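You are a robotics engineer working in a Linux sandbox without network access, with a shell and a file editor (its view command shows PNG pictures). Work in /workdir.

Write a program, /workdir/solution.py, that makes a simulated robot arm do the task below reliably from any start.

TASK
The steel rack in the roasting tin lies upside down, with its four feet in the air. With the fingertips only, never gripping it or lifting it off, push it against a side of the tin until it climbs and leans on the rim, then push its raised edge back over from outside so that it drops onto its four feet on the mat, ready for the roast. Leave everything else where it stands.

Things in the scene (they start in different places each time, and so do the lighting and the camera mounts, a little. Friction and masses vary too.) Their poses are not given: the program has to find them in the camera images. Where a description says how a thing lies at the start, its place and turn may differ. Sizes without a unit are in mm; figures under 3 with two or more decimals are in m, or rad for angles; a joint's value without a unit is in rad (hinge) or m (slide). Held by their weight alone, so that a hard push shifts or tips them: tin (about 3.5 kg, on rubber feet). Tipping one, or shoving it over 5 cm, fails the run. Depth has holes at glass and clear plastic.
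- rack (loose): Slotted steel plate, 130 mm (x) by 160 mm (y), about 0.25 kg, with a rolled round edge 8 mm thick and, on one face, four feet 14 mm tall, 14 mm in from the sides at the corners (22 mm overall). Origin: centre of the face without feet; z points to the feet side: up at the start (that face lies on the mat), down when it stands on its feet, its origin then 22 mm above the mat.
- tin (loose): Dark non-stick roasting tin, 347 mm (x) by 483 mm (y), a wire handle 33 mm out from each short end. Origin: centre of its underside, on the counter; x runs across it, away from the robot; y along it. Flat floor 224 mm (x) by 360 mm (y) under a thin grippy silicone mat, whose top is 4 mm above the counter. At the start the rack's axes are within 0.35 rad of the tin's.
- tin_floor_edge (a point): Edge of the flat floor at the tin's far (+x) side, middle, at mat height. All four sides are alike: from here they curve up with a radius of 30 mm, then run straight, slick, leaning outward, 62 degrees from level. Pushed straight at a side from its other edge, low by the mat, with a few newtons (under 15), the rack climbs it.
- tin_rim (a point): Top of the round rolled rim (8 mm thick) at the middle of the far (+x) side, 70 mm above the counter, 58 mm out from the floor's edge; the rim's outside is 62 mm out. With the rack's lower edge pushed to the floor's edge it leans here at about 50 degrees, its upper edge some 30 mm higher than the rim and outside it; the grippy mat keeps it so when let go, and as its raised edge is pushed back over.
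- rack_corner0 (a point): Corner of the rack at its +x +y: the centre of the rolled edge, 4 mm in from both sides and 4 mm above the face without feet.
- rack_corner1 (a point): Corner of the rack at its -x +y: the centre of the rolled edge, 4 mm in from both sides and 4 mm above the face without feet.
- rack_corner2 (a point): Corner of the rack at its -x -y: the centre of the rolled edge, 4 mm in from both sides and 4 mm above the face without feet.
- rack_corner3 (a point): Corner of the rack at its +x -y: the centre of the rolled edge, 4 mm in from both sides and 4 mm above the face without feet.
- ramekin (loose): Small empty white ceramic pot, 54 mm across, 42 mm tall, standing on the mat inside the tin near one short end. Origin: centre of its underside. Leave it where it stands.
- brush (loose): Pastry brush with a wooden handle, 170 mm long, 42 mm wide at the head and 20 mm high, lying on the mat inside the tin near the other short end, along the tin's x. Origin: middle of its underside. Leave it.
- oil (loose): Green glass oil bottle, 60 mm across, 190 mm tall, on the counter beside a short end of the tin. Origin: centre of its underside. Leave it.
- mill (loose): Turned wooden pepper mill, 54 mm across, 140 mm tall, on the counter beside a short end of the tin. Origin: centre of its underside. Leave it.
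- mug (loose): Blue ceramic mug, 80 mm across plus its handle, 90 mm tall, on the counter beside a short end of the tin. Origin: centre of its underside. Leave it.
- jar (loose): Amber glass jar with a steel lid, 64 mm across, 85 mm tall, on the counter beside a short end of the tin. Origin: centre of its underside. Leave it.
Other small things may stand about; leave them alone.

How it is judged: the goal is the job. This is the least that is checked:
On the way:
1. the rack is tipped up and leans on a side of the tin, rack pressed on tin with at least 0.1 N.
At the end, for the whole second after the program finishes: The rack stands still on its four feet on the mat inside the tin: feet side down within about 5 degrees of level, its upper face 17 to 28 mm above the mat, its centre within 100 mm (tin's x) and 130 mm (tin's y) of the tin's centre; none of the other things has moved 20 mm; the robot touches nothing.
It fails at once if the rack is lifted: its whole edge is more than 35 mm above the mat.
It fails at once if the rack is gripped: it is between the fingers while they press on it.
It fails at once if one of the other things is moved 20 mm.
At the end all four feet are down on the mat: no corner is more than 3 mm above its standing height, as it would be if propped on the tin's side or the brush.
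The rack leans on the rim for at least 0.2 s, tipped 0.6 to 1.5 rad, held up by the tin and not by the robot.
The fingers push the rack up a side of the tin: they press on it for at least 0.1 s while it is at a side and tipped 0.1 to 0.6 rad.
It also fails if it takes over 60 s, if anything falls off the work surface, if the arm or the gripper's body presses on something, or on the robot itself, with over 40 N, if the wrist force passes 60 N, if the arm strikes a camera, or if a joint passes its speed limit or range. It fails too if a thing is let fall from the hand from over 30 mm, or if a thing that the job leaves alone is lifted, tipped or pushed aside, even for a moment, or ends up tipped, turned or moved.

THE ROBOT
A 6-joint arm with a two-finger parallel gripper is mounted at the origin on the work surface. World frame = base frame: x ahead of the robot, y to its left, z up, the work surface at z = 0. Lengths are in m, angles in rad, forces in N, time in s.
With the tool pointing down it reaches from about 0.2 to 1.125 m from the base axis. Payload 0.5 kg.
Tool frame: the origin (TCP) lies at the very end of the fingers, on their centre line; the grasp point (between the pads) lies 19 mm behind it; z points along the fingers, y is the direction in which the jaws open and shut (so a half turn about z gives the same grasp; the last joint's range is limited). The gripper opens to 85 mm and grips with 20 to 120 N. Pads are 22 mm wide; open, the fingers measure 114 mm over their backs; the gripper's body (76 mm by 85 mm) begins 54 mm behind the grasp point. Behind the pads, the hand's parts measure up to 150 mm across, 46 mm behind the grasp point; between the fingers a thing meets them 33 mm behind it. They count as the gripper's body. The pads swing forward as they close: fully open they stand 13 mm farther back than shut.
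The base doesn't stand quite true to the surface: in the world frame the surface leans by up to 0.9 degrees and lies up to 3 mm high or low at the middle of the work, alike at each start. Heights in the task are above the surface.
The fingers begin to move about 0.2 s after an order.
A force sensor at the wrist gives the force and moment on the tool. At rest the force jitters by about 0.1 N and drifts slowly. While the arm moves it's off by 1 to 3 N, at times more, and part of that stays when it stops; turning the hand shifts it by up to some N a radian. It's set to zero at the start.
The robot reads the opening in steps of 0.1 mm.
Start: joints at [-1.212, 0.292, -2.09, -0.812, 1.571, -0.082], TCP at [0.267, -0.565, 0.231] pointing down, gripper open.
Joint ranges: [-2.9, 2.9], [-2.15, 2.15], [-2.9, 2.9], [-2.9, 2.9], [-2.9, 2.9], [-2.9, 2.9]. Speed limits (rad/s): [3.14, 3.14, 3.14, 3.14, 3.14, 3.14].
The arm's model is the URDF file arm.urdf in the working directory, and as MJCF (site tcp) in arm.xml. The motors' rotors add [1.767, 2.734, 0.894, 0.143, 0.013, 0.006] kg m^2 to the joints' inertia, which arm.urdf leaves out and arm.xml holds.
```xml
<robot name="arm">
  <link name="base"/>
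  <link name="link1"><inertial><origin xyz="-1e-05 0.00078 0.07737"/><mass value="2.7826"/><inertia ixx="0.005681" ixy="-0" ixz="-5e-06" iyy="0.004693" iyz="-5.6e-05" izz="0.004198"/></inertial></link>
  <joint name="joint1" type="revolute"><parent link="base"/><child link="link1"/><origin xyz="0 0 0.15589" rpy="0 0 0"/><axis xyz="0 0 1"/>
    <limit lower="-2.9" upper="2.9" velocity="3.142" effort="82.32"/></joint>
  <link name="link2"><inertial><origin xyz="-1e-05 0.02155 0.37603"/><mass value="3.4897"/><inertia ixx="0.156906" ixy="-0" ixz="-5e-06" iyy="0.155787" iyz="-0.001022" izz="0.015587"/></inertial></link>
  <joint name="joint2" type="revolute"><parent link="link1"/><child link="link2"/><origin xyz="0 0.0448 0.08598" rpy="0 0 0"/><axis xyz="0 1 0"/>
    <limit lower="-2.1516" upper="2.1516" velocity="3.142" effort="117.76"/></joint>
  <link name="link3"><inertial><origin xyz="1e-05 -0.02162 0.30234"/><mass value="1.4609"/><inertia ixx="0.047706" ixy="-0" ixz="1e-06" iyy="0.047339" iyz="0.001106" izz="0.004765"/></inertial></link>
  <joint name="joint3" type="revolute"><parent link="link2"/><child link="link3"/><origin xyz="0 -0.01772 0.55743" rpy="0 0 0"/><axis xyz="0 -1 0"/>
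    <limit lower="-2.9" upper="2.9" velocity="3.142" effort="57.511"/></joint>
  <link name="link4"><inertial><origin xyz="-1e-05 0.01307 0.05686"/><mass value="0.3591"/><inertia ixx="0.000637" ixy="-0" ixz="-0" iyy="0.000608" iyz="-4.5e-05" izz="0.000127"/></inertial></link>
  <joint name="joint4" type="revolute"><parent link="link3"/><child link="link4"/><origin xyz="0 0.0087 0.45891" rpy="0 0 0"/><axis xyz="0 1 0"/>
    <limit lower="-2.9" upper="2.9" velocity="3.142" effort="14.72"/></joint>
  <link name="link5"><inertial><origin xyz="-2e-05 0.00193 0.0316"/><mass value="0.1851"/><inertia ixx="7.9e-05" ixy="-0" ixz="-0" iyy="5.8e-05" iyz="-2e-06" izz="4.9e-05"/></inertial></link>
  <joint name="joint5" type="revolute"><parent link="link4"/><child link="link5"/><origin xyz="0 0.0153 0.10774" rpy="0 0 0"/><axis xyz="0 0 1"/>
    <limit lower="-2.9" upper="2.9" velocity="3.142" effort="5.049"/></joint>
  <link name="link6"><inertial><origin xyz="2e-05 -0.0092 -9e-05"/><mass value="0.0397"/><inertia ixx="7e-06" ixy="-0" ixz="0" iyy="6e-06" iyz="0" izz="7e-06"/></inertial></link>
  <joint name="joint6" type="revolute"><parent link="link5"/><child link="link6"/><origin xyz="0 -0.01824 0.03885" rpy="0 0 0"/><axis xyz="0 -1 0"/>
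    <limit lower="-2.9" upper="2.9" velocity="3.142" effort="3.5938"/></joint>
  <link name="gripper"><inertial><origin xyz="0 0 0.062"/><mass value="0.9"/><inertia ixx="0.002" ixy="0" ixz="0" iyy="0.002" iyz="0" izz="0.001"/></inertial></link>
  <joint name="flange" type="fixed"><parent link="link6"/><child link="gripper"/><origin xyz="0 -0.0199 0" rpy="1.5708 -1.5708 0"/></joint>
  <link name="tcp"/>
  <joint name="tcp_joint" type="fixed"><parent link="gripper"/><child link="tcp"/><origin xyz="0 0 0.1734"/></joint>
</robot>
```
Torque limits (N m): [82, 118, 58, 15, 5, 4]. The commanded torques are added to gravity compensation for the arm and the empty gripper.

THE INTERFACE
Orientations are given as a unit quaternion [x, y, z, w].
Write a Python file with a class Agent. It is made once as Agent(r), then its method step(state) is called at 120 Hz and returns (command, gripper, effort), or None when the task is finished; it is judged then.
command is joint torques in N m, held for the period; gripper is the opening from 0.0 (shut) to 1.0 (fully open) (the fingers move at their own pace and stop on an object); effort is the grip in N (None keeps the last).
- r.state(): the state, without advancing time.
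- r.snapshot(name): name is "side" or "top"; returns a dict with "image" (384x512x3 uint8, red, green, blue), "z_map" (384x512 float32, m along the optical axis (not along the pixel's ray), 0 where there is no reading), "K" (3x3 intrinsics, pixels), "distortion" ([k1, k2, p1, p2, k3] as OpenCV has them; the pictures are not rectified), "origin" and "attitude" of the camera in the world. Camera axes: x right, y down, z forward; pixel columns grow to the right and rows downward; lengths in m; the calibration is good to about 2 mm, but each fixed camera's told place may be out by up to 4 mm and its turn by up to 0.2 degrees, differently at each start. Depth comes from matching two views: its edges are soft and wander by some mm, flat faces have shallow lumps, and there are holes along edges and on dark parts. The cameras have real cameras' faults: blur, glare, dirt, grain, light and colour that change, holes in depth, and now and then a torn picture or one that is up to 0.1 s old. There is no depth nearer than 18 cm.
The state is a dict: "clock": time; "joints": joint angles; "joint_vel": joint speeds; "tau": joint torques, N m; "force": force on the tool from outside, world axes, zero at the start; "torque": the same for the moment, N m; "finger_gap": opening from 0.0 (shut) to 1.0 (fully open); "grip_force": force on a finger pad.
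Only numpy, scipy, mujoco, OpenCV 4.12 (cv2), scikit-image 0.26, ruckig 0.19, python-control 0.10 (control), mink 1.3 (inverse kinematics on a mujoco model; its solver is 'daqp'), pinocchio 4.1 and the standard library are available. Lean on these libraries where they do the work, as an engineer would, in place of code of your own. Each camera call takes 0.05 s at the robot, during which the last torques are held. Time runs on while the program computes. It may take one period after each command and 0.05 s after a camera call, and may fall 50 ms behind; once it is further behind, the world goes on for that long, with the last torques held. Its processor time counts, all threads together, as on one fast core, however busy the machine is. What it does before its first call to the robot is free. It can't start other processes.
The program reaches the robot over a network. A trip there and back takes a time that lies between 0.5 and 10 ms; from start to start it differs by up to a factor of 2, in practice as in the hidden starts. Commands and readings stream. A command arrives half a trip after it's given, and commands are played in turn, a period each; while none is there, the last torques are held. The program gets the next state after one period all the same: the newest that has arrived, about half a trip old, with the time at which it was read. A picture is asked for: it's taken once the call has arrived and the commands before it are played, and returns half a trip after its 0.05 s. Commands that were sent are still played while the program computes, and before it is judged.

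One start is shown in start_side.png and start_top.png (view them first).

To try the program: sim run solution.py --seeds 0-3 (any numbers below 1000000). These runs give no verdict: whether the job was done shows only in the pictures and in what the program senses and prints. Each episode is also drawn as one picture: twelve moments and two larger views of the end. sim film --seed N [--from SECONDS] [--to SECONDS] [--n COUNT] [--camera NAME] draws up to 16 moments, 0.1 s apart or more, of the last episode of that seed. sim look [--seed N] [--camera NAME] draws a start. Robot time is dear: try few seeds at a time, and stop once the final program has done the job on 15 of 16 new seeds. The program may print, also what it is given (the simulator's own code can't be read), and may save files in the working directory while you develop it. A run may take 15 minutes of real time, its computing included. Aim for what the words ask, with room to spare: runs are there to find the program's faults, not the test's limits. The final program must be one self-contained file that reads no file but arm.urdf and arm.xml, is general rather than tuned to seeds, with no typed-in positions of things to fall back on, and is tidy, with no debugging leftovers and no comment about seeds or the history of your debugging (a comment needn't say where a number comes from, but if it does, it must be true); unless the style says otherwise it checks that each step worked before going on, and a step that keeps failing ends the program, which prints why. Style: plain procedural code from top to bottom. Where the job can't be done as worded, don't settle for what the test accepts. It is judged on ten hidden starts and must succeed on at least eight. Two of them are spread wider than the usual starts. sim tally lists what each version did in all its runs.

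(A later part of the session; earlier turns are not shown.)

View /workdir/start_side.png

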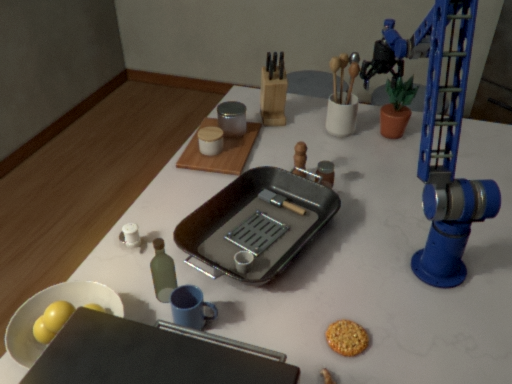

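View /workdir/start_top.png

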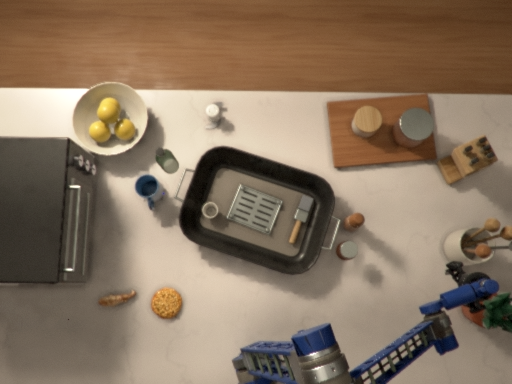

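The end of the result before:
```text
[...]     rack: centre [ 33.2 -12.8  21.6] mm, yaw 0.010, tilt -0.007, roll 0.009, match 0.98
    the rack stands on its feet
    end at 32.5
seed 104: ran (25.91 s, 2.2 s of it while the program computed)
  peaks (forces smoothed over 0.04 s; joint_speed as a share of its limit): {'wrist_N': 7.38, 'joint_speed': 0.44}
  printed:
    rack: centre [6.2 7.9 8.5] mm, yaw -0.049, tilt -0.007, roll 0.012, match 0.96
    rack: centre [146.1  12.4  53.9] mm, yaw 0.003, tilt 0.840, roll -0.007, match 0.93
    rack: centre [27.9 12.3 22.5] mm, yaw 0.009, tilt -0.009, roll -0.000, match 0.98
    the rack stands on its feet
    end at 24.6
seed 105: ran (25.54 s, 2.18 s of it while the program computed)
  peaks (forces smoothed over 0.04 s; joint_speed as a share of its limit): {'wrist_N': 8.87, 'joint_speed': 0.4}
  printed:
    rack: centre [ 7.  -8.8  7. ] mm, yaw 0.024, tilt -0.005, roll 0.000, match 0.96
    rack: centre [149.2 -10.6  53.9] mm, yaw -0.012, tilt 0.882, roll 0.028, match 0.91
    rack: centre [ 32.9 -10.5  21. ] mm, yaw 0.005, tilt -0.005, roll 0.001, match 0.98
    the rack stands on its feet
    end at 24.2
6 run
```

```bash
cd /workdir; cat > dev/moved.py <<'E'
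import sys,pickle,glob,numpy as np,cv2
T=[]
for f in sorted(glob.glob('data/r*.pkl'))[-int(sys.argv[1]):]:
    sh=pickle.load(open(f,'rb'))['shots'];g=lambda s:np.median([x[1]['image'].mean(2) for x in s],0)[80:310,90:400]
    a,b=g(sh[:3]),g(sh[-6:-3]);a*=150/np.median(a);b*=150/np.median(b);T.append(cv2.resize(np.dstack([a,a,b]).clip(0,255).astype('u1'),None,fx=2,fy=2))
T+=[T[0]*0]*(-len(T)%3);cv2.imwrite('pics/v.png',np.vstack([np.hstack(T[i:i+3]) for i in range(0,len(T),3)]))
E
python dev/moved.py 6; cat solution.py; sim film --seed 103 --from 26 --to 30.5 --n 16 --camera side
```

View /workdir/pics/v.png

```text
"""Turn the roasting rack onto its feet with the shut fingertips.

Find the tin and the rack, square the rack to the tin, push it up the far side
until it leans on the rim, then push its raised edge back over. The cameras
check each step. Places are in the tin's frame unless a comment says otherwise.

The steps are generators: each `yield` hands one period's joint torques to the robot.
"""
from types import SimpleNamespace

import cv2
import mink
import mujoco
import numpy as np
import ruckig
from scipy.optimize import least_squares, minimize
from scipy.spatial.transform import Rotation
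from scipy.special import erf

DT = 1 / 120
UP = np.array([0.0, 0.0, 1.0])

# Tin.
MAT_Z = 0.004
FLOOR_HALF = np.array([0.112, 0.180])
RIM_HALF = np.array([0.1695, 0.2375])   # centre line of the rolled rim
RIM_Z = 0.066
ROLL = 0.004                            # radius of the rolled rim and of the rack's edge

# Rack.
RACK_HALF = np.array([0.061, 0.076])    # centre line of the rolled edge
FACE = 0.002                            # slotted face above that centre line
FEET = 0.014
EDGE_Z = MAT_Z + ROLL                   # height of that centre line where it lies on the mat
LYING_Z = EDGE_Z + FACE                 # height of the slotted face, feet up
STANDING_Z = LYING_Z + FEET             # the same, feet down
FRICTION_RADIUS = 0.068                 # lever arm of the mat's friction on the rack

# Hand.
TIP_HALF = np.array([0.011, 0.007])     # the shut fingertips, seen from above
SKIM = 0.0008                           # their height over the mat as a push begins
CLEARANCE = 0.009                       # their distance from the rack on the way down
PUSH_SPEED = 0.04
PUSH_LIMIT = 27.0                       # less than the tin weighs, so its rubber feet hold
OVER_ALL = 0.25                         # height that clears the leaning rack and the bottles
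LOOKOUT = (0.0, -0.30, OVER_ALL)        # where the arm hides the rack from neither camera

SQUARE_ENOUGH = 0.08                    # turned further, the rack may slew when pushed up the side
LEANING = 0.72                          # tilt at which the raised edge is outside the rim
TRIES = 3
LAST_START = 51.0                       # no push is begun later than this

# Joint servo: gains per unit of inertia, and the joints' dry and viscous friction.
KP, KD, KI = 600.0, 36.0, 3000.0
DRY = np.array([4.7, 10.0, 3.2, 1.02, 0.31, 0.21])
VISCOUS = np.array([4.0, 6.7, 2.3, 0.42, 0.1, 0.06])


class Failure(Exception):
    """A step did not work and the job cannot go on."""


# ---------------------------------------------------------------- cameras

def photograph(r, name):
    """Merge three pictures, which takes out grain and a torn frame."""
    shots = [r.snapshot(name) for _ in range(3)]
    grey = np.median([s["image"].mean(axis=2, dtype=np.float32) for s in shots], axis=0)
    last = shots[-1]
    return SimpleNamespace(
        grey=grey, log=np.log(grey + 8), depths=[s["z_map"] for s in shots],
        K=last["K"], distortion=last["distortion"], origin=last["origin"],
        R=Rotation.from_quat(last["attitude"]).as_matrix())


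def point_cloud(view):
    depth = np.median(view.depths, axis=0)
    v, u = np.nonzero(depth > 0)
    pixels = np.stack([u, v], axis=1).astype(np.float32)[:, None]
    rays = cv2.undistortPoints(pixels, view.K, view.distortion)[:, 0]
    return (np.c_[rays, np.ones(len(u))] * depth[v, u, None]) @ view.R.T + view.origin


def sample(view, image, frame, points):
    """The image's values at a grid of points given in `frame`."""
    cam = points @ (frame.R.T @ view.R) + (frame.origin - view.origin) @ view.R
    x, y = cam[..., 0] / cam[..., 2], cam[..., 1] / cam[..., 2]
    k1, k2, p1, p2, k3 = view.distortion
    r2 = x * x + y * y
    radial = 1 + r2 * (k1 + r2 * (k2 + r2 * k3))
    u = (x * radial + 2 * p1 * x * y + p2 * (r2 + 2 * x * x)) * view.K[0, 0] + view.K[0, 2]
    v = (y * radial + 2 * p2 * x * y + p1 * (r2 + 2 * y * y)) * view.K[1, 1] + view.K[1, 2]
    return cv2.remap(image, u.astype(np.float32), v.astype(np.float32), cv2.INTER_LINEAR,
                     borderMode=cv2.BORDER_REPLICATE)


def fit_counter(cloud):
    """The counter as z = a x + b y + c in the world; returns (a, b, c)."""
    points = cloud[(abs(cloud[:, 2]) < 0.03) & (np.hypot(cloud[:, 0], cloud[:, 1]) < 1.0)][::3]
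    rows = np.c_[points[:, :2], np.ones(len(points))]
    keep = np.ones(len(points), bool)
    for tolerance in (0.015, 0.010, 0.008, 0.007, 0.007):
        plane = np.linalg.lstsq(rows[keep], points[keep, 2], rcond=None)[0]
        keep = abs(rows @ plane - points[:, 2]) < tolerance
    return plane


def tin_frame(pose, slope):
    """Frame of a tin at world (x, y, yaw) on a counter of the given slope."""
    x, y, yaw = pose
    lean = Rotation.from_rotvec([slope[1], -slope[0], 0])
    return SimpleNamespace(origin=np.array([x, y, 0.0]),
                           R=(lean * Rotation.from_euler("z", yaw)).as_matrix())


def search_tin(cloud, counter):
    """Rough world (x, y, yaw) of the tin: a ring of its size at its rim's height."""
    cell, reach = 0.008, 40
    height = cloud[:, 2] - cloud[:, :2] @ counter[:2] - counter[2]
    vote = 1.0 * (abs(height - 0.055) < 0.025) - (height > 0.1)
    bins = [np.arange(-0.3, 1.4, cell), np.arange(-1.1, 1.1, cell)]
    votes = np.histogram2d(cloud[:, 0], cloud[:, 1], bins, weights=vote)[0]
    counts = np.histogram2d(cloud[:, 0], cloud[:, 1], bins)[0]
    ring_map = (votes / np.maximum(counts, 1)).astype(np.float32)
    grid = np.moveaxis(np.mgrid[-reach:reach + 1, -reach:reach + 1], 0, -1) * cell
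    corner, best = 0.08, (-1.0,)
    for yaw in np.arange(-np.pi / 2, np.pi / 2, 0.05):
        beyond = abs(grid @ turn(yaw)) - (RIM_HALF + ROLL - corner)
        outside = np.linalg.norm(np.maximum(beyond, 0), axis=-1) - corner
        ring, near = (outside < 0) & (outside > -0.026), outside < 0.03
        template = np.where(near, ring - ring[near].mean(), 0).astype(np.float32)
        score = cv2.matchTemplate(ring_map, template, cv2.TM_CCORR) / (template ** 2).sum()
        i, j = np.unravel_index(score.argmax(), score.shape)
        best = max(best, (score[i, j], bins[0][i + reach] + cell / 2, bins[1][j + reach] + cell / 2, yaw))
    return np.array(best[1:])


def straight_sides(half, corner):
    """Points along the straight parts of a rounded rectangle, and their outward normals."""
    points, normals = [], []
    for axis in (0, 1):
        along = np.arange(corner - half[1 - axis], half[1 - axis] - corner, 0.005)
        for sign in (1, -1):
            normal = sign * np.eye(3)[axis]
            points.append(half[axis] * normal + np.outer(along, np.eye(3)[1 - axis]))
            normals.append(np.tile(normal, (len(along), 1)))
    return np.vstack(points), np.vstack(normals)


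def fit_tin(view, pose, slope):
    """Refine the tin's pose on the outlines of its rim and mat; also returns the share that fits."""
    pose = pose.copy()
    for reach in (0.020, 0.008, 0.005):
        frame = tin_frame(pose, slope)
        eye = (view.origin - frame.origin) @ frame.R
        steps = np.arange(-reach, reach, 0.0005)
        rows, offsets = [], []
        for half, corner, z, radius, brighter_outside in (
                (RIM_HALF, 0.085, RIM_Z, ROLL, 1), (FLOOR_HALF - 0.002, 0.03, MAT_Z, 0.0, -1)):
            points, normals = straight_sides(half, corner)
            points = points + z * UP
            slant = ((eye - points) * normals).sum(axis=1) / (eye[2] - z)
            points += normals * (radius * np.hypot(1, slant))[:, None]
            seen = slant < 0.5      # a side that faces the camera more hides these outlines
            points, normals = points[seen], normals[seen]
            strip = sample(view, view.grey, frame, points[:, None] + normals[:, None] * steps[:, None])
            rise = np.gradient(cv2.GaussianBlur(strip, (0, 0), 3, sigmaY=0.5), axis=1)
            offsets.append(steps[(brighter_outside * rise).argmax(axis=1)])
            rows.append(np.c_[normals[:, :2], np.cross(points, normals)[:, 2]])
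        rows, offsets = np.vstack(rows), np.concatenate(offsets)
        fit = least_squares(lambda d: rows @ d - offsets, np.zeros(3), loss="cauchy", f_scale=0.001)
        pose += np.r_[frame.R[:2, :2] @ fit.x[:2], fit.x[2]]
    return pose, np.mean(abs(fit.fun) < 0.0025)


def find_tin(views):
    """The tin's frame in the world, or None; `as_seen` keeps each camera's own mounting error."""
    clouds = [point_cloud(view) for view in views]
    counters = [fit_counter(cloud) for cloud in clouds]
    slope = np.mean(counters, axis=0)[:2]
    top, top_share = fit_tin(views[0], search_tin(clouds[0], counters[0]), slope)
    side, side_share = fit_tin(views[1], top, slope)
    if min(top_share, side_share) < 0.5:
        return None
    tin = tin_frame((top + side) / 2, slope)
    tin.as_seen = [tin_frame(top, slope), tin_frame(side, slope)]
    tin.tool_R = tin.R @ np.diag([1.0, -1.0, -1.0])     # pointing down, jaws along the tin
    tin.height_doubt = 0.010                            # until the mat has been felt
    return tin


def turn(angle):
    return np.array([[np.cos(angle), -np.sin(angle)], [np.sin(angle), np.cos(angle)]])


def plane_grid(half_rows, half_columns):
    x, y = np.mgrid[-half_rows:half_rows + 1, -half_columns:half_columns + 1] * 0.002
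    return np.stack([x, y, np.zeros_like(x)], axis=-1)


def detail(patch):
    """The patch without its shading, scaled to unit norm."""
    patch = patch - cv2.GaussianBlur(patch, (0, 0), 4)
    patch -= patch.mean()
    return (patch / (np.linalg.norm(patch) + 1e-9)).astype(np.float32)


def slot_pattern(grid):
    """The rack's two columns of five dark slots, as blurred as the cameras show them."""
    rows = sum(np.exp(-0.5 * ((grid[..., 0] - 0.022 * k) / 0.0035) ** 2) for k in range(-2, 3))
    columns = 1 + erf((0.025 - abs(abs(grid[..., 1]) - 0.034)) / 0.004)
    return detail(-rows * columns)


def rack_axes(yaw, tilt, roll):
    return Rotation.from_euler("ZYX", [yaw, -tilt, roll]).as_matrix()


def resting_poses():
    """Rough poses (x, y, z, yaw, tilt, roll) of the slotted face for the ways the rack can rest."""
    poses = [[0, 0, z, yaw, 0, 0] for z in (LYING_Z, STANDING_Z) for yaw in np.arange(-0.7, 0.71, 0.1)]
    for tilt in np.arange(0.1, 1.0, 0.06):
        on_side = 0.128 + 0.058 * tilt - 2 * RACK_HALF[0] * np.cos(tilt)
        on_rim = RIM_HALF[0] - (RIM_Z - EDGE_Z) / np.tan(tilt) - 2 * ROLL / np.sin(tilt)
        centre = [max(on_side, on_rim), 0, EDGE_Z] + rack_axes(0, tilt, 0) @ [RACK_HALF[0], 0, FACE]
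        poses += [[*centre, yaw, tilt, 0] for yaw in (-0.2, -0.1, 0, 0.1, 0.2)]
    return np.array(poses)


def find_rack(views, tin):
    """The rack's pose, from its slots in both cameras at once; None if they are not seen."""
    face = plane_grid(27, 33)
    pattern = slot_pattern(face)
    # A tilted rack has its lower edge on the mat, so it is sought within half a slot pitch.
    level_area, tilted_area = plane_grid(62, 68), plane_grid(31, 60)

    def patches(grid, pose):
        points = grid @ rack_axes(*pose[3:]).T + pose[:3]
        return [detail(sample(view, view.log, frame, points)) for view, frame in zip(views, tin.as_seen)]

    def mismatch(pose):
        return 1 - np.mean([(patch * pattern).sum() for patch in patches(face, pose)])

    guesses = []
    for pose in resting_poses():
        area = tilted_area if pose[4] else level_area
        top, side = (cv2.matchTemplate(patch, pattern, cv2.TM_CCOEFF_NORMED) for patch in patches(area, pose))
        score = top + cv2.dilate(side, np.ones((3, 3)))
        i, j = np.unravel_index(score.argmax(), score.shape)
        pose[:3] += rack_axes(*pose[3:]) @ (area[i, j] - face[0, 0])
        guesses.append((score[i, j], pose))
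    guesses.sort(key=lambda guess: -guess[0])
    spread = np.vstack([np.zeros(6), np.diag([0.002, 0.002, 0.002, 0.04, 0.04, 0.04])])
    fits = [minimize(mismatch, pose, method="Nelder-Mead",
                     options=dict(initial_simplex=pose + spread, xatol=1e-3, fatol=1e-4, maxfev=250))
            for _, pose in guesses[:3]]
    fit = min(fits, key=lambda f: f.fun)
    if fit.fun > 0.55:
        return None
    yaw, tilt, roll = fit.x[3:]
    axes = rack_axes(yaw, tilt, roll)
    centre = fit.x[:3] - FACE * axes[:, 2]
    print(f"rack: centre {np.round(1000 * centre, 1)} mm, yaw {yaw:.3f}, tilt {tilt:.3f}, "
          f"roll {roll:.3f}, match {1 - fit.fun:.2f}")
    return SimpleNamespace(centre=centre, yaw=yaw, tilt=tilt, roll=roll,
                           near_edge=centre - RACK_HALF[0] * axes[:, 0])


def feet_down(rack):
    """Only its feet can hold the rack's whole edge well clear of the mat."""
    lowest = rack.centre[2] - RACK_HALF @ abs(np.sin([rack.tilt, rack.roll]))
    return abs(rack.tilt) < 0.3 and lowest > EDGE_Z + FEET / 2


def stands_on_mat(rack):
    feet_reach = abs(rack.centre[:2]) + abs(turn(rack.yaw)) @ (RACK_HALF - 0.010)
    return np.hypot(rack.tilt, rack.roll) < 0.06 and (feet_reach < FLOOR_HALF + 0.008).all()


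# ---------------------------------------------------------------- arm

def load_arm():
    model = mujoco.MjModel.from_xml_path("arm.xml")
    return SimpleNamespace(
        model=model, data=mujoco.MjData(model), ik=mink.Configuration(model),
        task=mink.FrameTask("tcp", "site", position_cost=1.0, orientation_cost=0.3),
        state=None, q=None, qd=np.zeros(6), integral=np.zeros(6), force=np.zeros(3), p=None, R=None)


def tool_pose(arm):
    """Measured position and rotation of the tool in the world."""
    arm.data.qpos[:] = arm.state["joints"]
    mujoco.mj_kinematics(arm.model, arm.data)
    site = arm.data.site("tcp")
    return site.xpos.copy(), site.xmat.reshape(3, 3).copy()


def take_hold(arm, state):
    """Start the servo afresh from where the arm is."""
    arm.state, arm.q, arm.qd, arm.integral = state, state["joints"].copy(), np.zeros(6), np.zeros(6)
    arm.ik.update(arm.q)
    arm.p, arm.R = tool_pose(arm)


def servo(arm, p, R):
    """Torques for one period that bring the tool to the world pose (p, R)."""
    arm.task.set_target(mink.SE3.from_rotation_and_translation(mink.SO3.from_matrix(R), p))
    for _ in range(2):
        arm.ik.integrate_inplace(mink.solve_ik(arm.ik, [arm.task], DT, "daqp", damping=1e-9), DT)
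    qd = (arm.ik.q - arm.q) / DT
    qdd = np.clip((qd - arm.qd) / DT, -8, 8)
    error, rate_error = arm.q - arm.state["joints"], arm.qd - arm.state["joint_vel"]
    arm.q, arm.qd, arm.p, arm.R = arm.ik.q, qd, p, R
    arm.integral += KI * DT * error
    arm.force += 0.3 * (arm.state["force"] - arm.force)

    data = arm.data
    data.qpos[:], data.qvel[:] = arm.state["joints"], qd
    mujoco.mj_forward(arm.model, data)
    torque = np.zeros(6)
    mujoco.mj_mulM(arm.model, data, torque, qdd + KP * error + KD * rate_error + arm.integral)

    # A level load on the fingertips would also make them dip; an upward force cancels
    # most of that (all of it would make the force loop ring).
    jacobian, mobility = np.zeros((3, 6)), np.zeros((3, 6))
    mujoco.mj_jacSite(arm.model, data, jacobian, None, data.site("tcp").id)
    mujoco.mj_solveM(arm.model, data, mobility, jacobian)
    rise_per_newton = jacobian @ mobility[2]
    torque -= 0.6 * jacobian[2] * (rise_per_newton[:2] @ arm.state["force"][:2]) / rise_per_newton[2]

    return torque + 0.9 * DRY * np.tanh((qd + 10 * error) / 0.008) + VISCOUS * qd


def hold(arm, seconds):
    for _ in range(round(seconds / DT)):
        yield servo(arm, arm.p, arm.R)


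def follow(arm, path, length, speed, limit):
    """Follow path(0..1) -> (p, R); returns False if the force changes by `limit` on the way."""
    generator, plan, out = ruckig.Ruckig(1, DT), ruckig.InputParameter(1), ruckig.OutputParameter(1)
    acceleration = min(6 * speed, 1.2)
    plan.current_position, plan.target_position = [0.0], [length]
    plan.max_velocity, plan.max_acceleration, plan.max_jerk = [speed], [acceleration], [8 * acceleration]
    free = arm.force.copy()
    while generator.update(plan, out) == ruckig.Result.Working:
        out.pass_to_input(plan)
        yield servo(arm, *path(out.new_position[0] / length))
        if np.linalg.norm(arm.force - free) > limit:
            return False
    yield servo(arm, *path(1.0))
    return True


def tip_pose(tin, place):
    """World pose of the tool with the fingertips' far lower edge at `place`."""
    return tin.origin + tin.R @ (place - np.array([TIP_HALF[0], 0, 0])), tin.tool_R


def tip_place(tin, p):
    """Where the fingertips' far lower edge is, for a world position of the tool."""
    return (p - tin.origin) @ tin.R + [TIP_HALF[0], 0, 0]


def slide(arm, tin, place, speed, limit):
    """Move the fingertips straight to `place`; returns False if a force stops them."""
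    p0, R0 = arm.p, arm.R
    p1, R1 = tip_pose(tin, place)
    twist = Rotation.from_matrix(R1 @ R0.T).as_rotvec()
    length = max(np.linalg.norm(p1 - p0), 0.3 * np.linalg.norm(twist), 1e-4)

    def path(s):
        return p0 + s * (p1 - p0), Rotation.from_rotvec(s * twist).as_matrix() @ R0

    return (yield from follow(arm, path, length, speed, limit))


def travel(arm, tin, place, speed=0.5):
    """A move that should meet nothing."""
    if not (yield from slide(arm, tin, place, speed, 30.0)):
        raise Failure("the hand met something on its way")


def stroke(arm, tin, end):
    """Push along the mat to `end` (x, y); returns False if the rack resists too much.

    Pads that bear down on the rack wedge it on the grippy mat, so they rise a little while
    its far edge is on the steep end of the side's curve, and give way upward.
    """
    start, end = tip_place(tin, arm.p), np.array([*end, MAT_Z + SKIM])
    curve_met = max(start[0], FLOOR_HALF[0] + 0.010 - 2 * RACK_HALF[0] - ROLL)
    free, give = arm.force[2], 0.0

    def path(s):
        nonlocal give
        bearing = max(arm.force[2] - free - 2.5, 0.0)
        give = min(give + 0.001 * bearing * DT, 0.0008)
        place = start + s * (end - start)
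        rise = np.interp(place[0] - curve_met, [0.0, 0.020], [0.0, 0.0013])
        return tip_pose(tin, place + (rise + give) * UP)

    return (yield from follow(arm, path, np.linalg.norm(end - start), PUSH_SPEED, PUSH_LIMIT))


def push_to(arm, tin, end):
    """Push to `end` (x, y); if the rack wedges, let it go, come down again and carry on."""
    for _ in range(TRIES + 1):
        if (yield from stroke(arm, tin, end)):
            return
        print("the rack wedged: easing off")
        x, y, z = tip_place(tin, tool_pose(arm)[0])
        yield from travel(arm, tin, [x - 0.006, y, z], 0.06)
        yield from travel(arm, tin, [x - 0.006, y, MAT_Z + SKIM], 0.03)


# ---------------------------------------------------------------- the job

def survey(r):
    """Find the tin and the rack before the arm moves."""
    for _ in range(TRIES):
        views = [photograph(r, "top"), photograph(r, "side")]
        tin = find_tin(views)
        rack = find_rack(views, tin) if tin else None
        if rack:
            return tin, rack
    raise Failure("the cameras do not find the " + ("rack" if tin else "tin"))


def look(r, arm, tin):
    """Lift the hand out of the cameras' way and find the rack."""
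    here = tip_place(tin, arm.p)
    yield from travel(arm, tin, [here[0], here[1], OVER_ALL])
    yield from travel(arm, tin, LOOKOUT)
    for _ in range(TRIES):
        yield from hold(arm, 0.25)
        yield np.zeros(6)       # gravity compensation and friction hold the arm meanwhile
        rack = find_rack([photograph(r, "top"), photograph(r, "side")], tin)
        take_hold(arm, r.state())
        yield from hold(arm, 0.1)
        if rack is not None:
            return rack
    raise Failure("the cameras no longer find the rack")


def come_down(arm, tin, x, y):
    """Bring the fingertips to just above the mat behind the rack, feeling for the mat's height."""
    yield from travel(arm, tin, [x, y, OVER_ALL])
    for _ in range(TRIES):
        yield from travel(arm, tin, [x, y, EDGE_Z + tin.height_doubt], 0.35)
        yield from hold(arm, 0.2)
        if (yield from slide(arm, tin, [x, y, MAT_Z - 0.010], 0.010, 3.0)):
            raise Failure("the fingertips did not find the mat")
        rise = tip_place(tin, tool_pose(arm)[0])[2] - MAT_Z
        if rise < 0.0055:
            tin.origin, tin.height_doubt = tin.origin + rise * tin.R[:, 2], 0.006
            yield from travel(arm, tin, [x, y, MAT_Z + SKIM], 0.02)
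            yield from hold(arm, 0.15)
            return
        x -= 0.004      # they met the rack's edge: try further back
    raise Failure("the fingertips keep meeting something above the mat")


def plan_squaring(rack):
    """Start and end of an off-centre push that leaves the rack square and midway along the tin.

    Tries pushes on a model of sliding without inertia in which the fingertips do not slip.
    """
    side, step = np.sign(rack.yaw), 0.001
    best = (np.inf, None, None)
    for offset in side * np.arange(0.025, 0.0651, 0.01):
        lever = np.array([-RACK_HALF[0] - ROLL, offset])
        start = rack.centre[:2] + turn(rack.yaw) @ lever
        cramped = max(0.0, -FLOOR_HALF[0] - (start[0] - CLEARANCE - 2 * TIP_HALF[0]))
        for heading in side * np.arange(-0.2, 0.81, 0.1):
            direction, yaw = turn(heading)[:, 0], rack.yaw
            for count in range(1, 200):
                arm_x, arm_y = turn(yaw) @ lever
                yaw += step * (arm_x * direction[1] - arm_y * direction[0]) / (FRICTION_RADIUS ** 2 + lever @ lever)
                if yaw * side <= 0:
                    end = start + count * step * direction
                    centre = end - lever
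                    up_the_side = max(0.0, centre[0] + RACK_HALF[0] - FLOOR_HALF[0])
                    cost = abs(centre[1]) + up_the_side + 3 * cramped + 0.2 * count * step + 0.02 * abs(heading)
                    if cost < best[0]:
                        best = (cost, start, end)
                    break
    corner = [0, side * TIP_HALF[1]]    # the fingertips touch with this corner
    return best[1] - corner, best[2] - corner


def square_up(arm, tin, rack):
    """Turn the rack parallel to the tin's side with one off-centre push."""
    start, end = plan_squaring(rack)
    direction = (end - start) / np.linalg.norm(end - start)
    normal = turn(rack.yaw)[:, 0]
    yield from come_down(arm, tin, *(start - direction * CLEARANCE / (direction @ normal)))
    yield from push_to(arm, tin, end)
    yield from travel(arm, tin, tip_place(tin, arm.p) + [-0.012, 0, 0.002], 0.08)


def push_up_side(arm, tin, rack):
    """Push through the rack's centre until its lower edge is at the floor's edge."""
    y = rack.centre[1]
    yield from come_down(arm, tin, rack.near_edge[0] - ROLL - CLEARANCE, y)
    yield from push_to(arm, tin, [FLOOR_HALF[0] - ROLL - 0.002, y])
    yield from hold(arm, 0.2)
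    yield from travel(arm, tin, tip_place(tin, arm.p) + [-0.025, 0, 0.004], 0.04)


def push_over(arm, tin, rack):
    """From outside the rim, swing the raised edge about the lower one until it is past upright."""
    pivot, span = np.array([rack.near_edge[0], rack.centre[1], EDGE_Z]), 2 * RACK_HALF[0]
    first, last = rack.tilt - 0.14, np.radians(104)

    def place(s):
        # The fingertips rise a little faster than the edge, so their friction never wedges it.
        angle = first + s * (last - first)
        edge = pivot + span * np.array([np.cos(angle), 0, np.sin(angle)])
        return edge + [ROLL + 2 * TIP_HALF[0], 0, -0.023 + 0.012 * s]

    outside = place(0)
    yield from travel(arm, tin, [outside[0], outside[1], OVER_ALL])
    yield from travel(arm, tin, outside, 0.3)
    if not (yield from follow(arm, lambda s: tip_pose(tin, place(s)),
                              span * (last - first), 0.05, 12.0)):
        print("the raised edge would not swing")
    yield from hold(arm, 0.3)


def job(r, arm):
    tin, rack = survey(r)
    take_hold(arm, r.state())

    # What the cameras show after each push decides the next, so one that fell short is repeated.
    done = []
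    while not feet_down(rack):
        if abs(rack.yaw) > 0.7:
            raise Failure("the rack has slewed too far to be pushed safely")
        if rack.tilt > LEANING:
            push = push_over
        elif rack.tilt < 0.25 and abs(rack.yaw) > SQUARE_ENOUGH:
            push = square_up
        else:
            push = push_up_side
        if done.count(push) == TRIES:
            raise Failure(f"{push.__name__} did not work in {TRIES} tries")
        if arm.state["clock"] > LAST_START:
            raise Failure(f"no time is left for {push.__name__}")
        yield from push(arm, tin, rack)
        done.append(push)
        rack = yield from look(r, arm, tin)

    if not stands_on_mat(rack):
        raise Failure("the rack is feet down but not level on the mat")
    print("the rack stands on its feet")


class Agent:
    def __init__(self, r):
        cv2.setNumThreads(1)
        self.arm = load_arm()
        self.steps = job(r, self.arm)

    def step(self, state):
        self.arm.state = state
        try:
            return next(self.steps), 0.0, 20.0
        except StopIteration:
            return None
        except Failure as reason:
            print("stopped:", reason)
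            return None
picture: /workdir/pics/part_0_103.png
```

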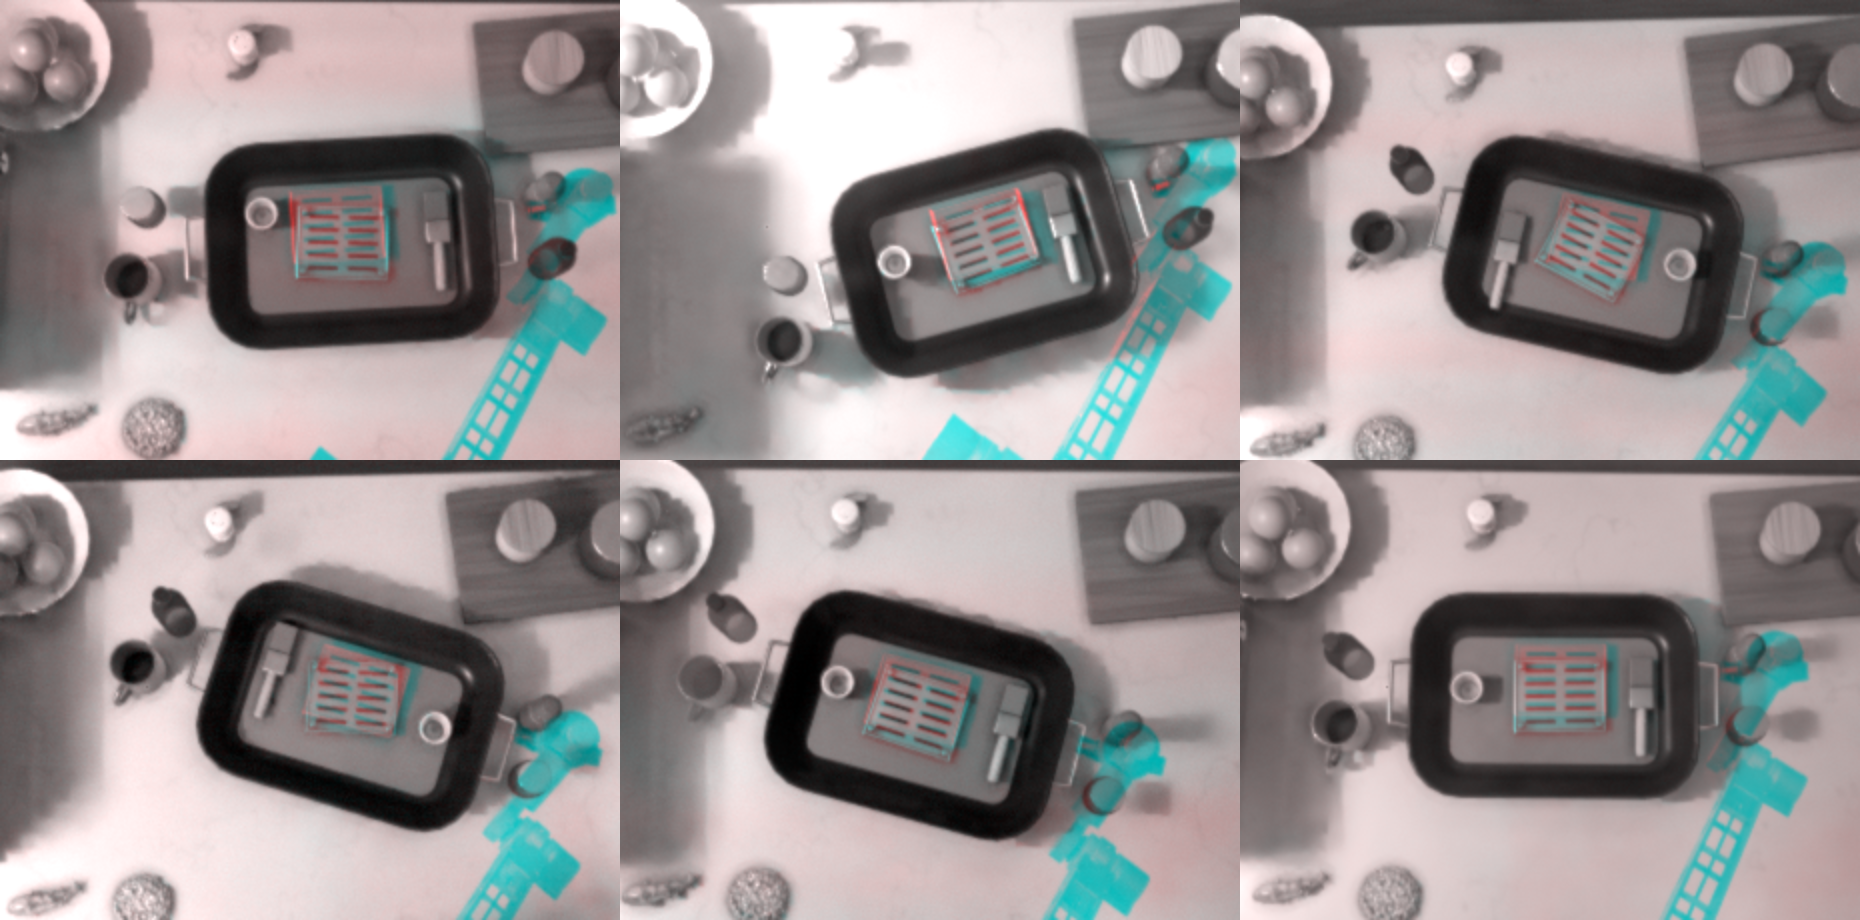

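View /workdir/pics/part_0_103.png

```bash
cd /workdir; sim run solution.py --seeds 106-115
```

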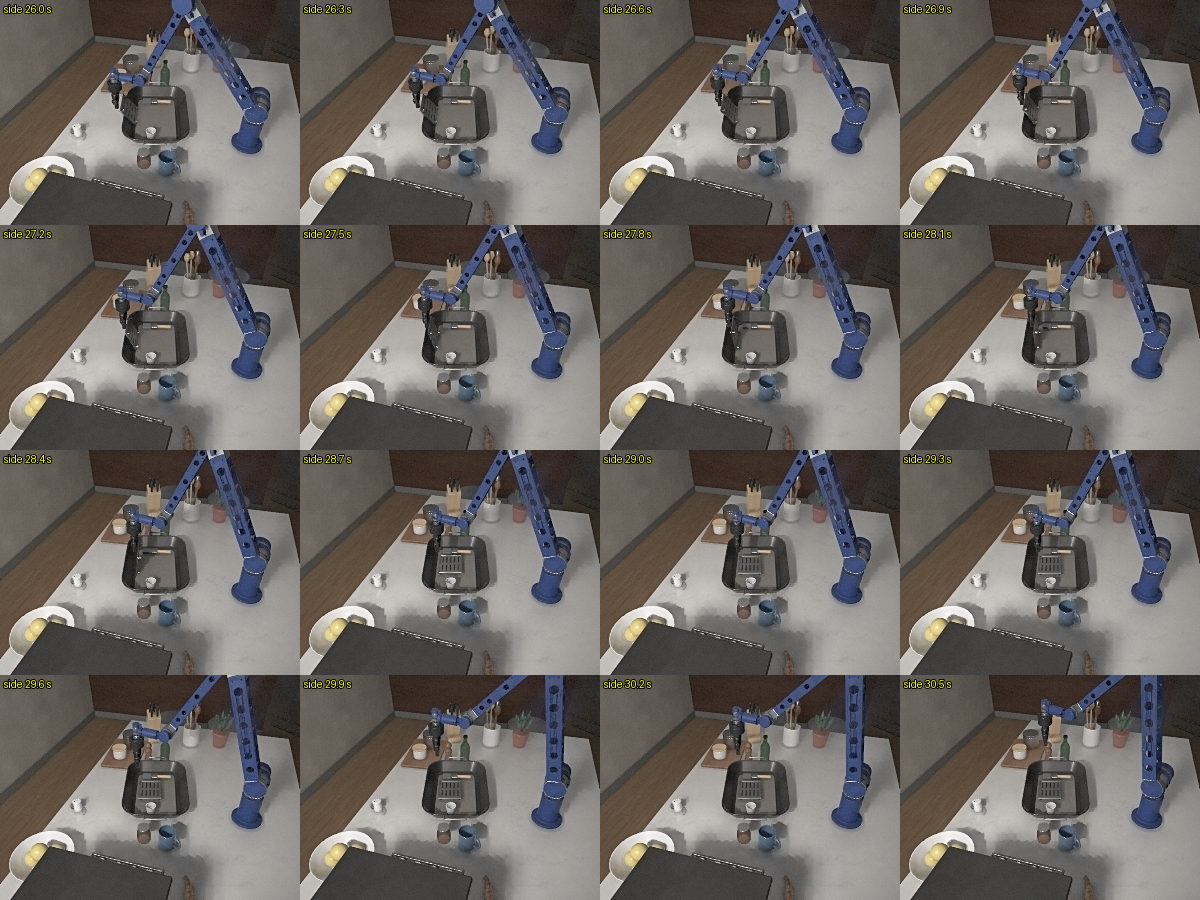

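```text
seed 106: ran (33.78 s, 2.8 s of it while the program computed)
  peaks (forces smoothed over 0.04 s; joint_speed as a share of its limit): {'wrist_N': 11.08, 'joint_speed': 0.5}
  printed:
    rack: centre [ 19.4 -10.5   7.1] mm, yaw -0.182, tilt 0.004, roll 0.008, match 0.96
    rack: centre [49.3  3.1  7.4] mm, yaw 0.018, tilt 0.001, roll 0.004, match 0.95
    rack: centre [148.9   3.8  55.1] mm, yaw -0.024, tilt 0.882, roll 0.047, match 0.85
    rack: centre [33.3  3.6 21.4] mm, yaw 0.004, tilt 0.002, roll 0.002, match 0.98
    the rack stands on its feet
seed 107: ran (34.78 s, 2.75 s of it while the program computed)
  peaks (forces smoothed over 0.04 s; joint_speed as a share of its limit): {'wrist_N': 6.23, 'joint_speed': 0.49}
  printed:
    rack: centre [  9. -13.   8.] mm, yaw 0.295, tilt 0.006, roll 0.017, match 0.97
    rack: centre [41.8 -0.3  8.2] mm, yaw 0.020, tilt -0.017, roll 0.011, match 0.96
    rack: centre [147.4  -1.4  54. ] mm, yaw -0.015, tilt 0.852, roll 0.029, match 0.92
    rack: centre [29.6 -1.5 21.8] mm, yaw 0.006, tilt -0.011, roll 0.003, match 0.98
    the rack stands on its feet
seed 108: ran (34.8 s, 2.9 s of it while the program computed)
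  peaks (forces smoothed over 0.04 s; joint_speed as a share of its limit): {'wrist_N': 6.81, 'joint_speed': 0.56}
  printed:
    rack: centre [  3.1 -12.8   9. ] mm, yaw 0.237, tilt -0.012, roll 0.017, match 0.97
    rack: centre [29.7 -2.6  8.7] mm, yaw 0.005, tilt -0.012, roll 0.012, match 0.96
    rack: centre [148.4  -3.1  54.3] mm, yaw -0.008, tilt 0.873, roll 0.015, match 0.92
    rack: centre [29.7 -2.8 22.5] mm, yaw 0.006, tilt -0.008, roll 0.007, match 0.98
    the rack stands on its feet
seed 109: ran (25.37 s, 2.2 s of it while the program computed)
  peaks (forces smoothed over 0.04 s; joint_speed as a share of its limit): {'wrist_N': 5.87, 'joint_speed': 0.45}
  printed:
    rack: centre [11.1 -9.3  7.9] mm, yaw 0.006, tilt -0.018, roll 0.016, match 0.96
    rack: centre [147.6  -8.3  52.5] mm, yaw -0.005, tilt 0.859, roll 0.014, match 0.91
    rack: centre [28.9 -8.7 21.4] mm, yaw 0.010, tilt -0.007, roll 0.013, match 0.98
    the rack stands on its feet
seed 110: ran (2.52 s, 0.91 s of it while the program computed)
  peaks (forces smoothed over 0.04 s; joint_speed as a share of its limit): {'wrist_N': 0.44, 'joint_speed': 0.0}
  printed:
    rack: centre [ 3.4  5.8 16.7] mm, yaw 0.249, tilt -0.001, roll 0.009, match 0.96
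    the rack stands on its feet
seed 111: ran (33.9 s, 2.77 s of it while the program computed)
  peaks (forces smoothed over 0.04 s; joint_speed as a share of its limit): {'wrist_N': 6.22, 'joint_speed': 0.55}
  printed:
    rack: centre [ 15.1 -12.1   6.7] mm, yaw 0.281, tilt 0.008, roll 0.007, match 0.97
    rack: centre [50.1  1.9  6.8] mm, yaw 0.012, tilt -0.006, roll 0.008, match 0.96
    rack: centre [149.8   0.9  54.7] mm, yaw -0.039, tilt 0.882, roll 0.061, match 0.89
    rack: centre [31.9  0.9 20.4] mm, yaw 0.005, tilt 0.004, roll 0.014, match 0.98
    the rack stands on its feet
seed 112: ran (34.3 s, 2.74 s of it while the program computed)
  peaks (forces smoothed over 0.04 s; joint_speed as a share of its limit): {'wrist_N': 7.55, 'joint_speed': 0.51}
  printed:
    rack: centre [-0.3  0.5  7.5] mm, yaw -0.140, tilt 0.001, roll 0.006, match 0.96
    rack: centre [25.1  1.8  7.5] mm, yaw 0.015, tilt -0.005, roll 0.004, match 0.96
    rack: centre [149.5   1.3  54.8] mm, yaw 0.000, tilt 0.873, roll 0.002, match 0.94
    rack: centre [33.   1.3 21.6] mm, yaw 0.004, tilt 0.001, roll -0.000, match 0.98
    the rack stands on its feet
seed 113: ran (33.9 s, 2.75 s of it while the program computed)
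  peaks (forces smoothed over 0.04 s; joint_speed as a share of its limit): {'wrist_N': 8.85, 'joint_speed': 0.49}
  printed:
    rack: centre [10.   4.3  8.7] mm, yaw -0.223, tilt -0.004, roll 0.003, match 0.96
    rack: centre [42.  -1.4  8.3] mm, yaw 0.017, tilt -0.001, roll 0.005, match 0.96
    rack: centre [150.5  -3.7  55.6] mm, yaw -0.001, tilt 0.898, roll -0.000, match 0.93
    rack: centre [36.4 -3.7 22.4] mm, yaw 0.011, tilt -0.002, roll -0.003, match 0.98
    the rack stands on its feet
seed 114: ran (34.25 s, 2.8 s of it while the program computed)
  peaks (forces smoothed over 0.04 s; joint_speed as a share of its limit): {'wrist_N': 14.57, 'joint_speed': 0.54}
  printed:
    rack: centre [ 17.1 -10.6   7.6] mm, yaw 0.246, tilt 0.007, roll 0.007, match 0.97
    rack: centre [50.1 -1.7  7.6] mm, yaw 0.003, tilt -0.019, roll 0.008, match 0.96
    rack: centre [148.4  -1.9  53.5] mm, yaw -0.042, tilt 0.871, roll 0.081, match 0.86
    rack: centre [32.7 -1.3 21.6] mm, yaw 0.005, tilt -0.004, roll 0.003, match 0.98
    the rack stands on its feet
seed 115: ran (25.78 s, 2.12 s of it while the program computed)
  peaks (forces smoothed over 0.04 s; joint_speed as a share of its limit): {'wrist_N': 7.7, 'joint_speed': 0.5}
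  printed:
    rack: centre [ -2.1 -11.5   8.3] mm, yaw -0.049, tilt -0.023, roll 0.032, match 0.94
    rack: centre [148.5  -7.2  53.1] mm, yaw -0.020, tilt 0.859, roll 0.033, match 0.85
    rack: centre [30.9 -7.1 22. ] mm, yaw 0.011, tilt -0.001, roll 0.013, match 0.97
    the rack stands on its feet
seed 106 drawn, picture: /workdir/pics/film_42_106.png
seed 107 drawn, picture: /workdir/pics/film_42_107.png
seed 108 drawn, picture: /workdir/pics/film_42_108.png
seed 109 drawn, picture: /workdir/pics/film_42_109.png
seed 111 drawn, picture: /workdir/pics/film_42_111.png
seed 112 drawn, picture: /workdir/pics/film_42_112.png
seed 113 drawn, picture: /workdir/pics/film_42_113.png
seed 114 drawn, picture: /workdir/pics/film_42_114.png
seed 115 drawn, picture: /workdir/pics/film_42_115.png
10 run
```

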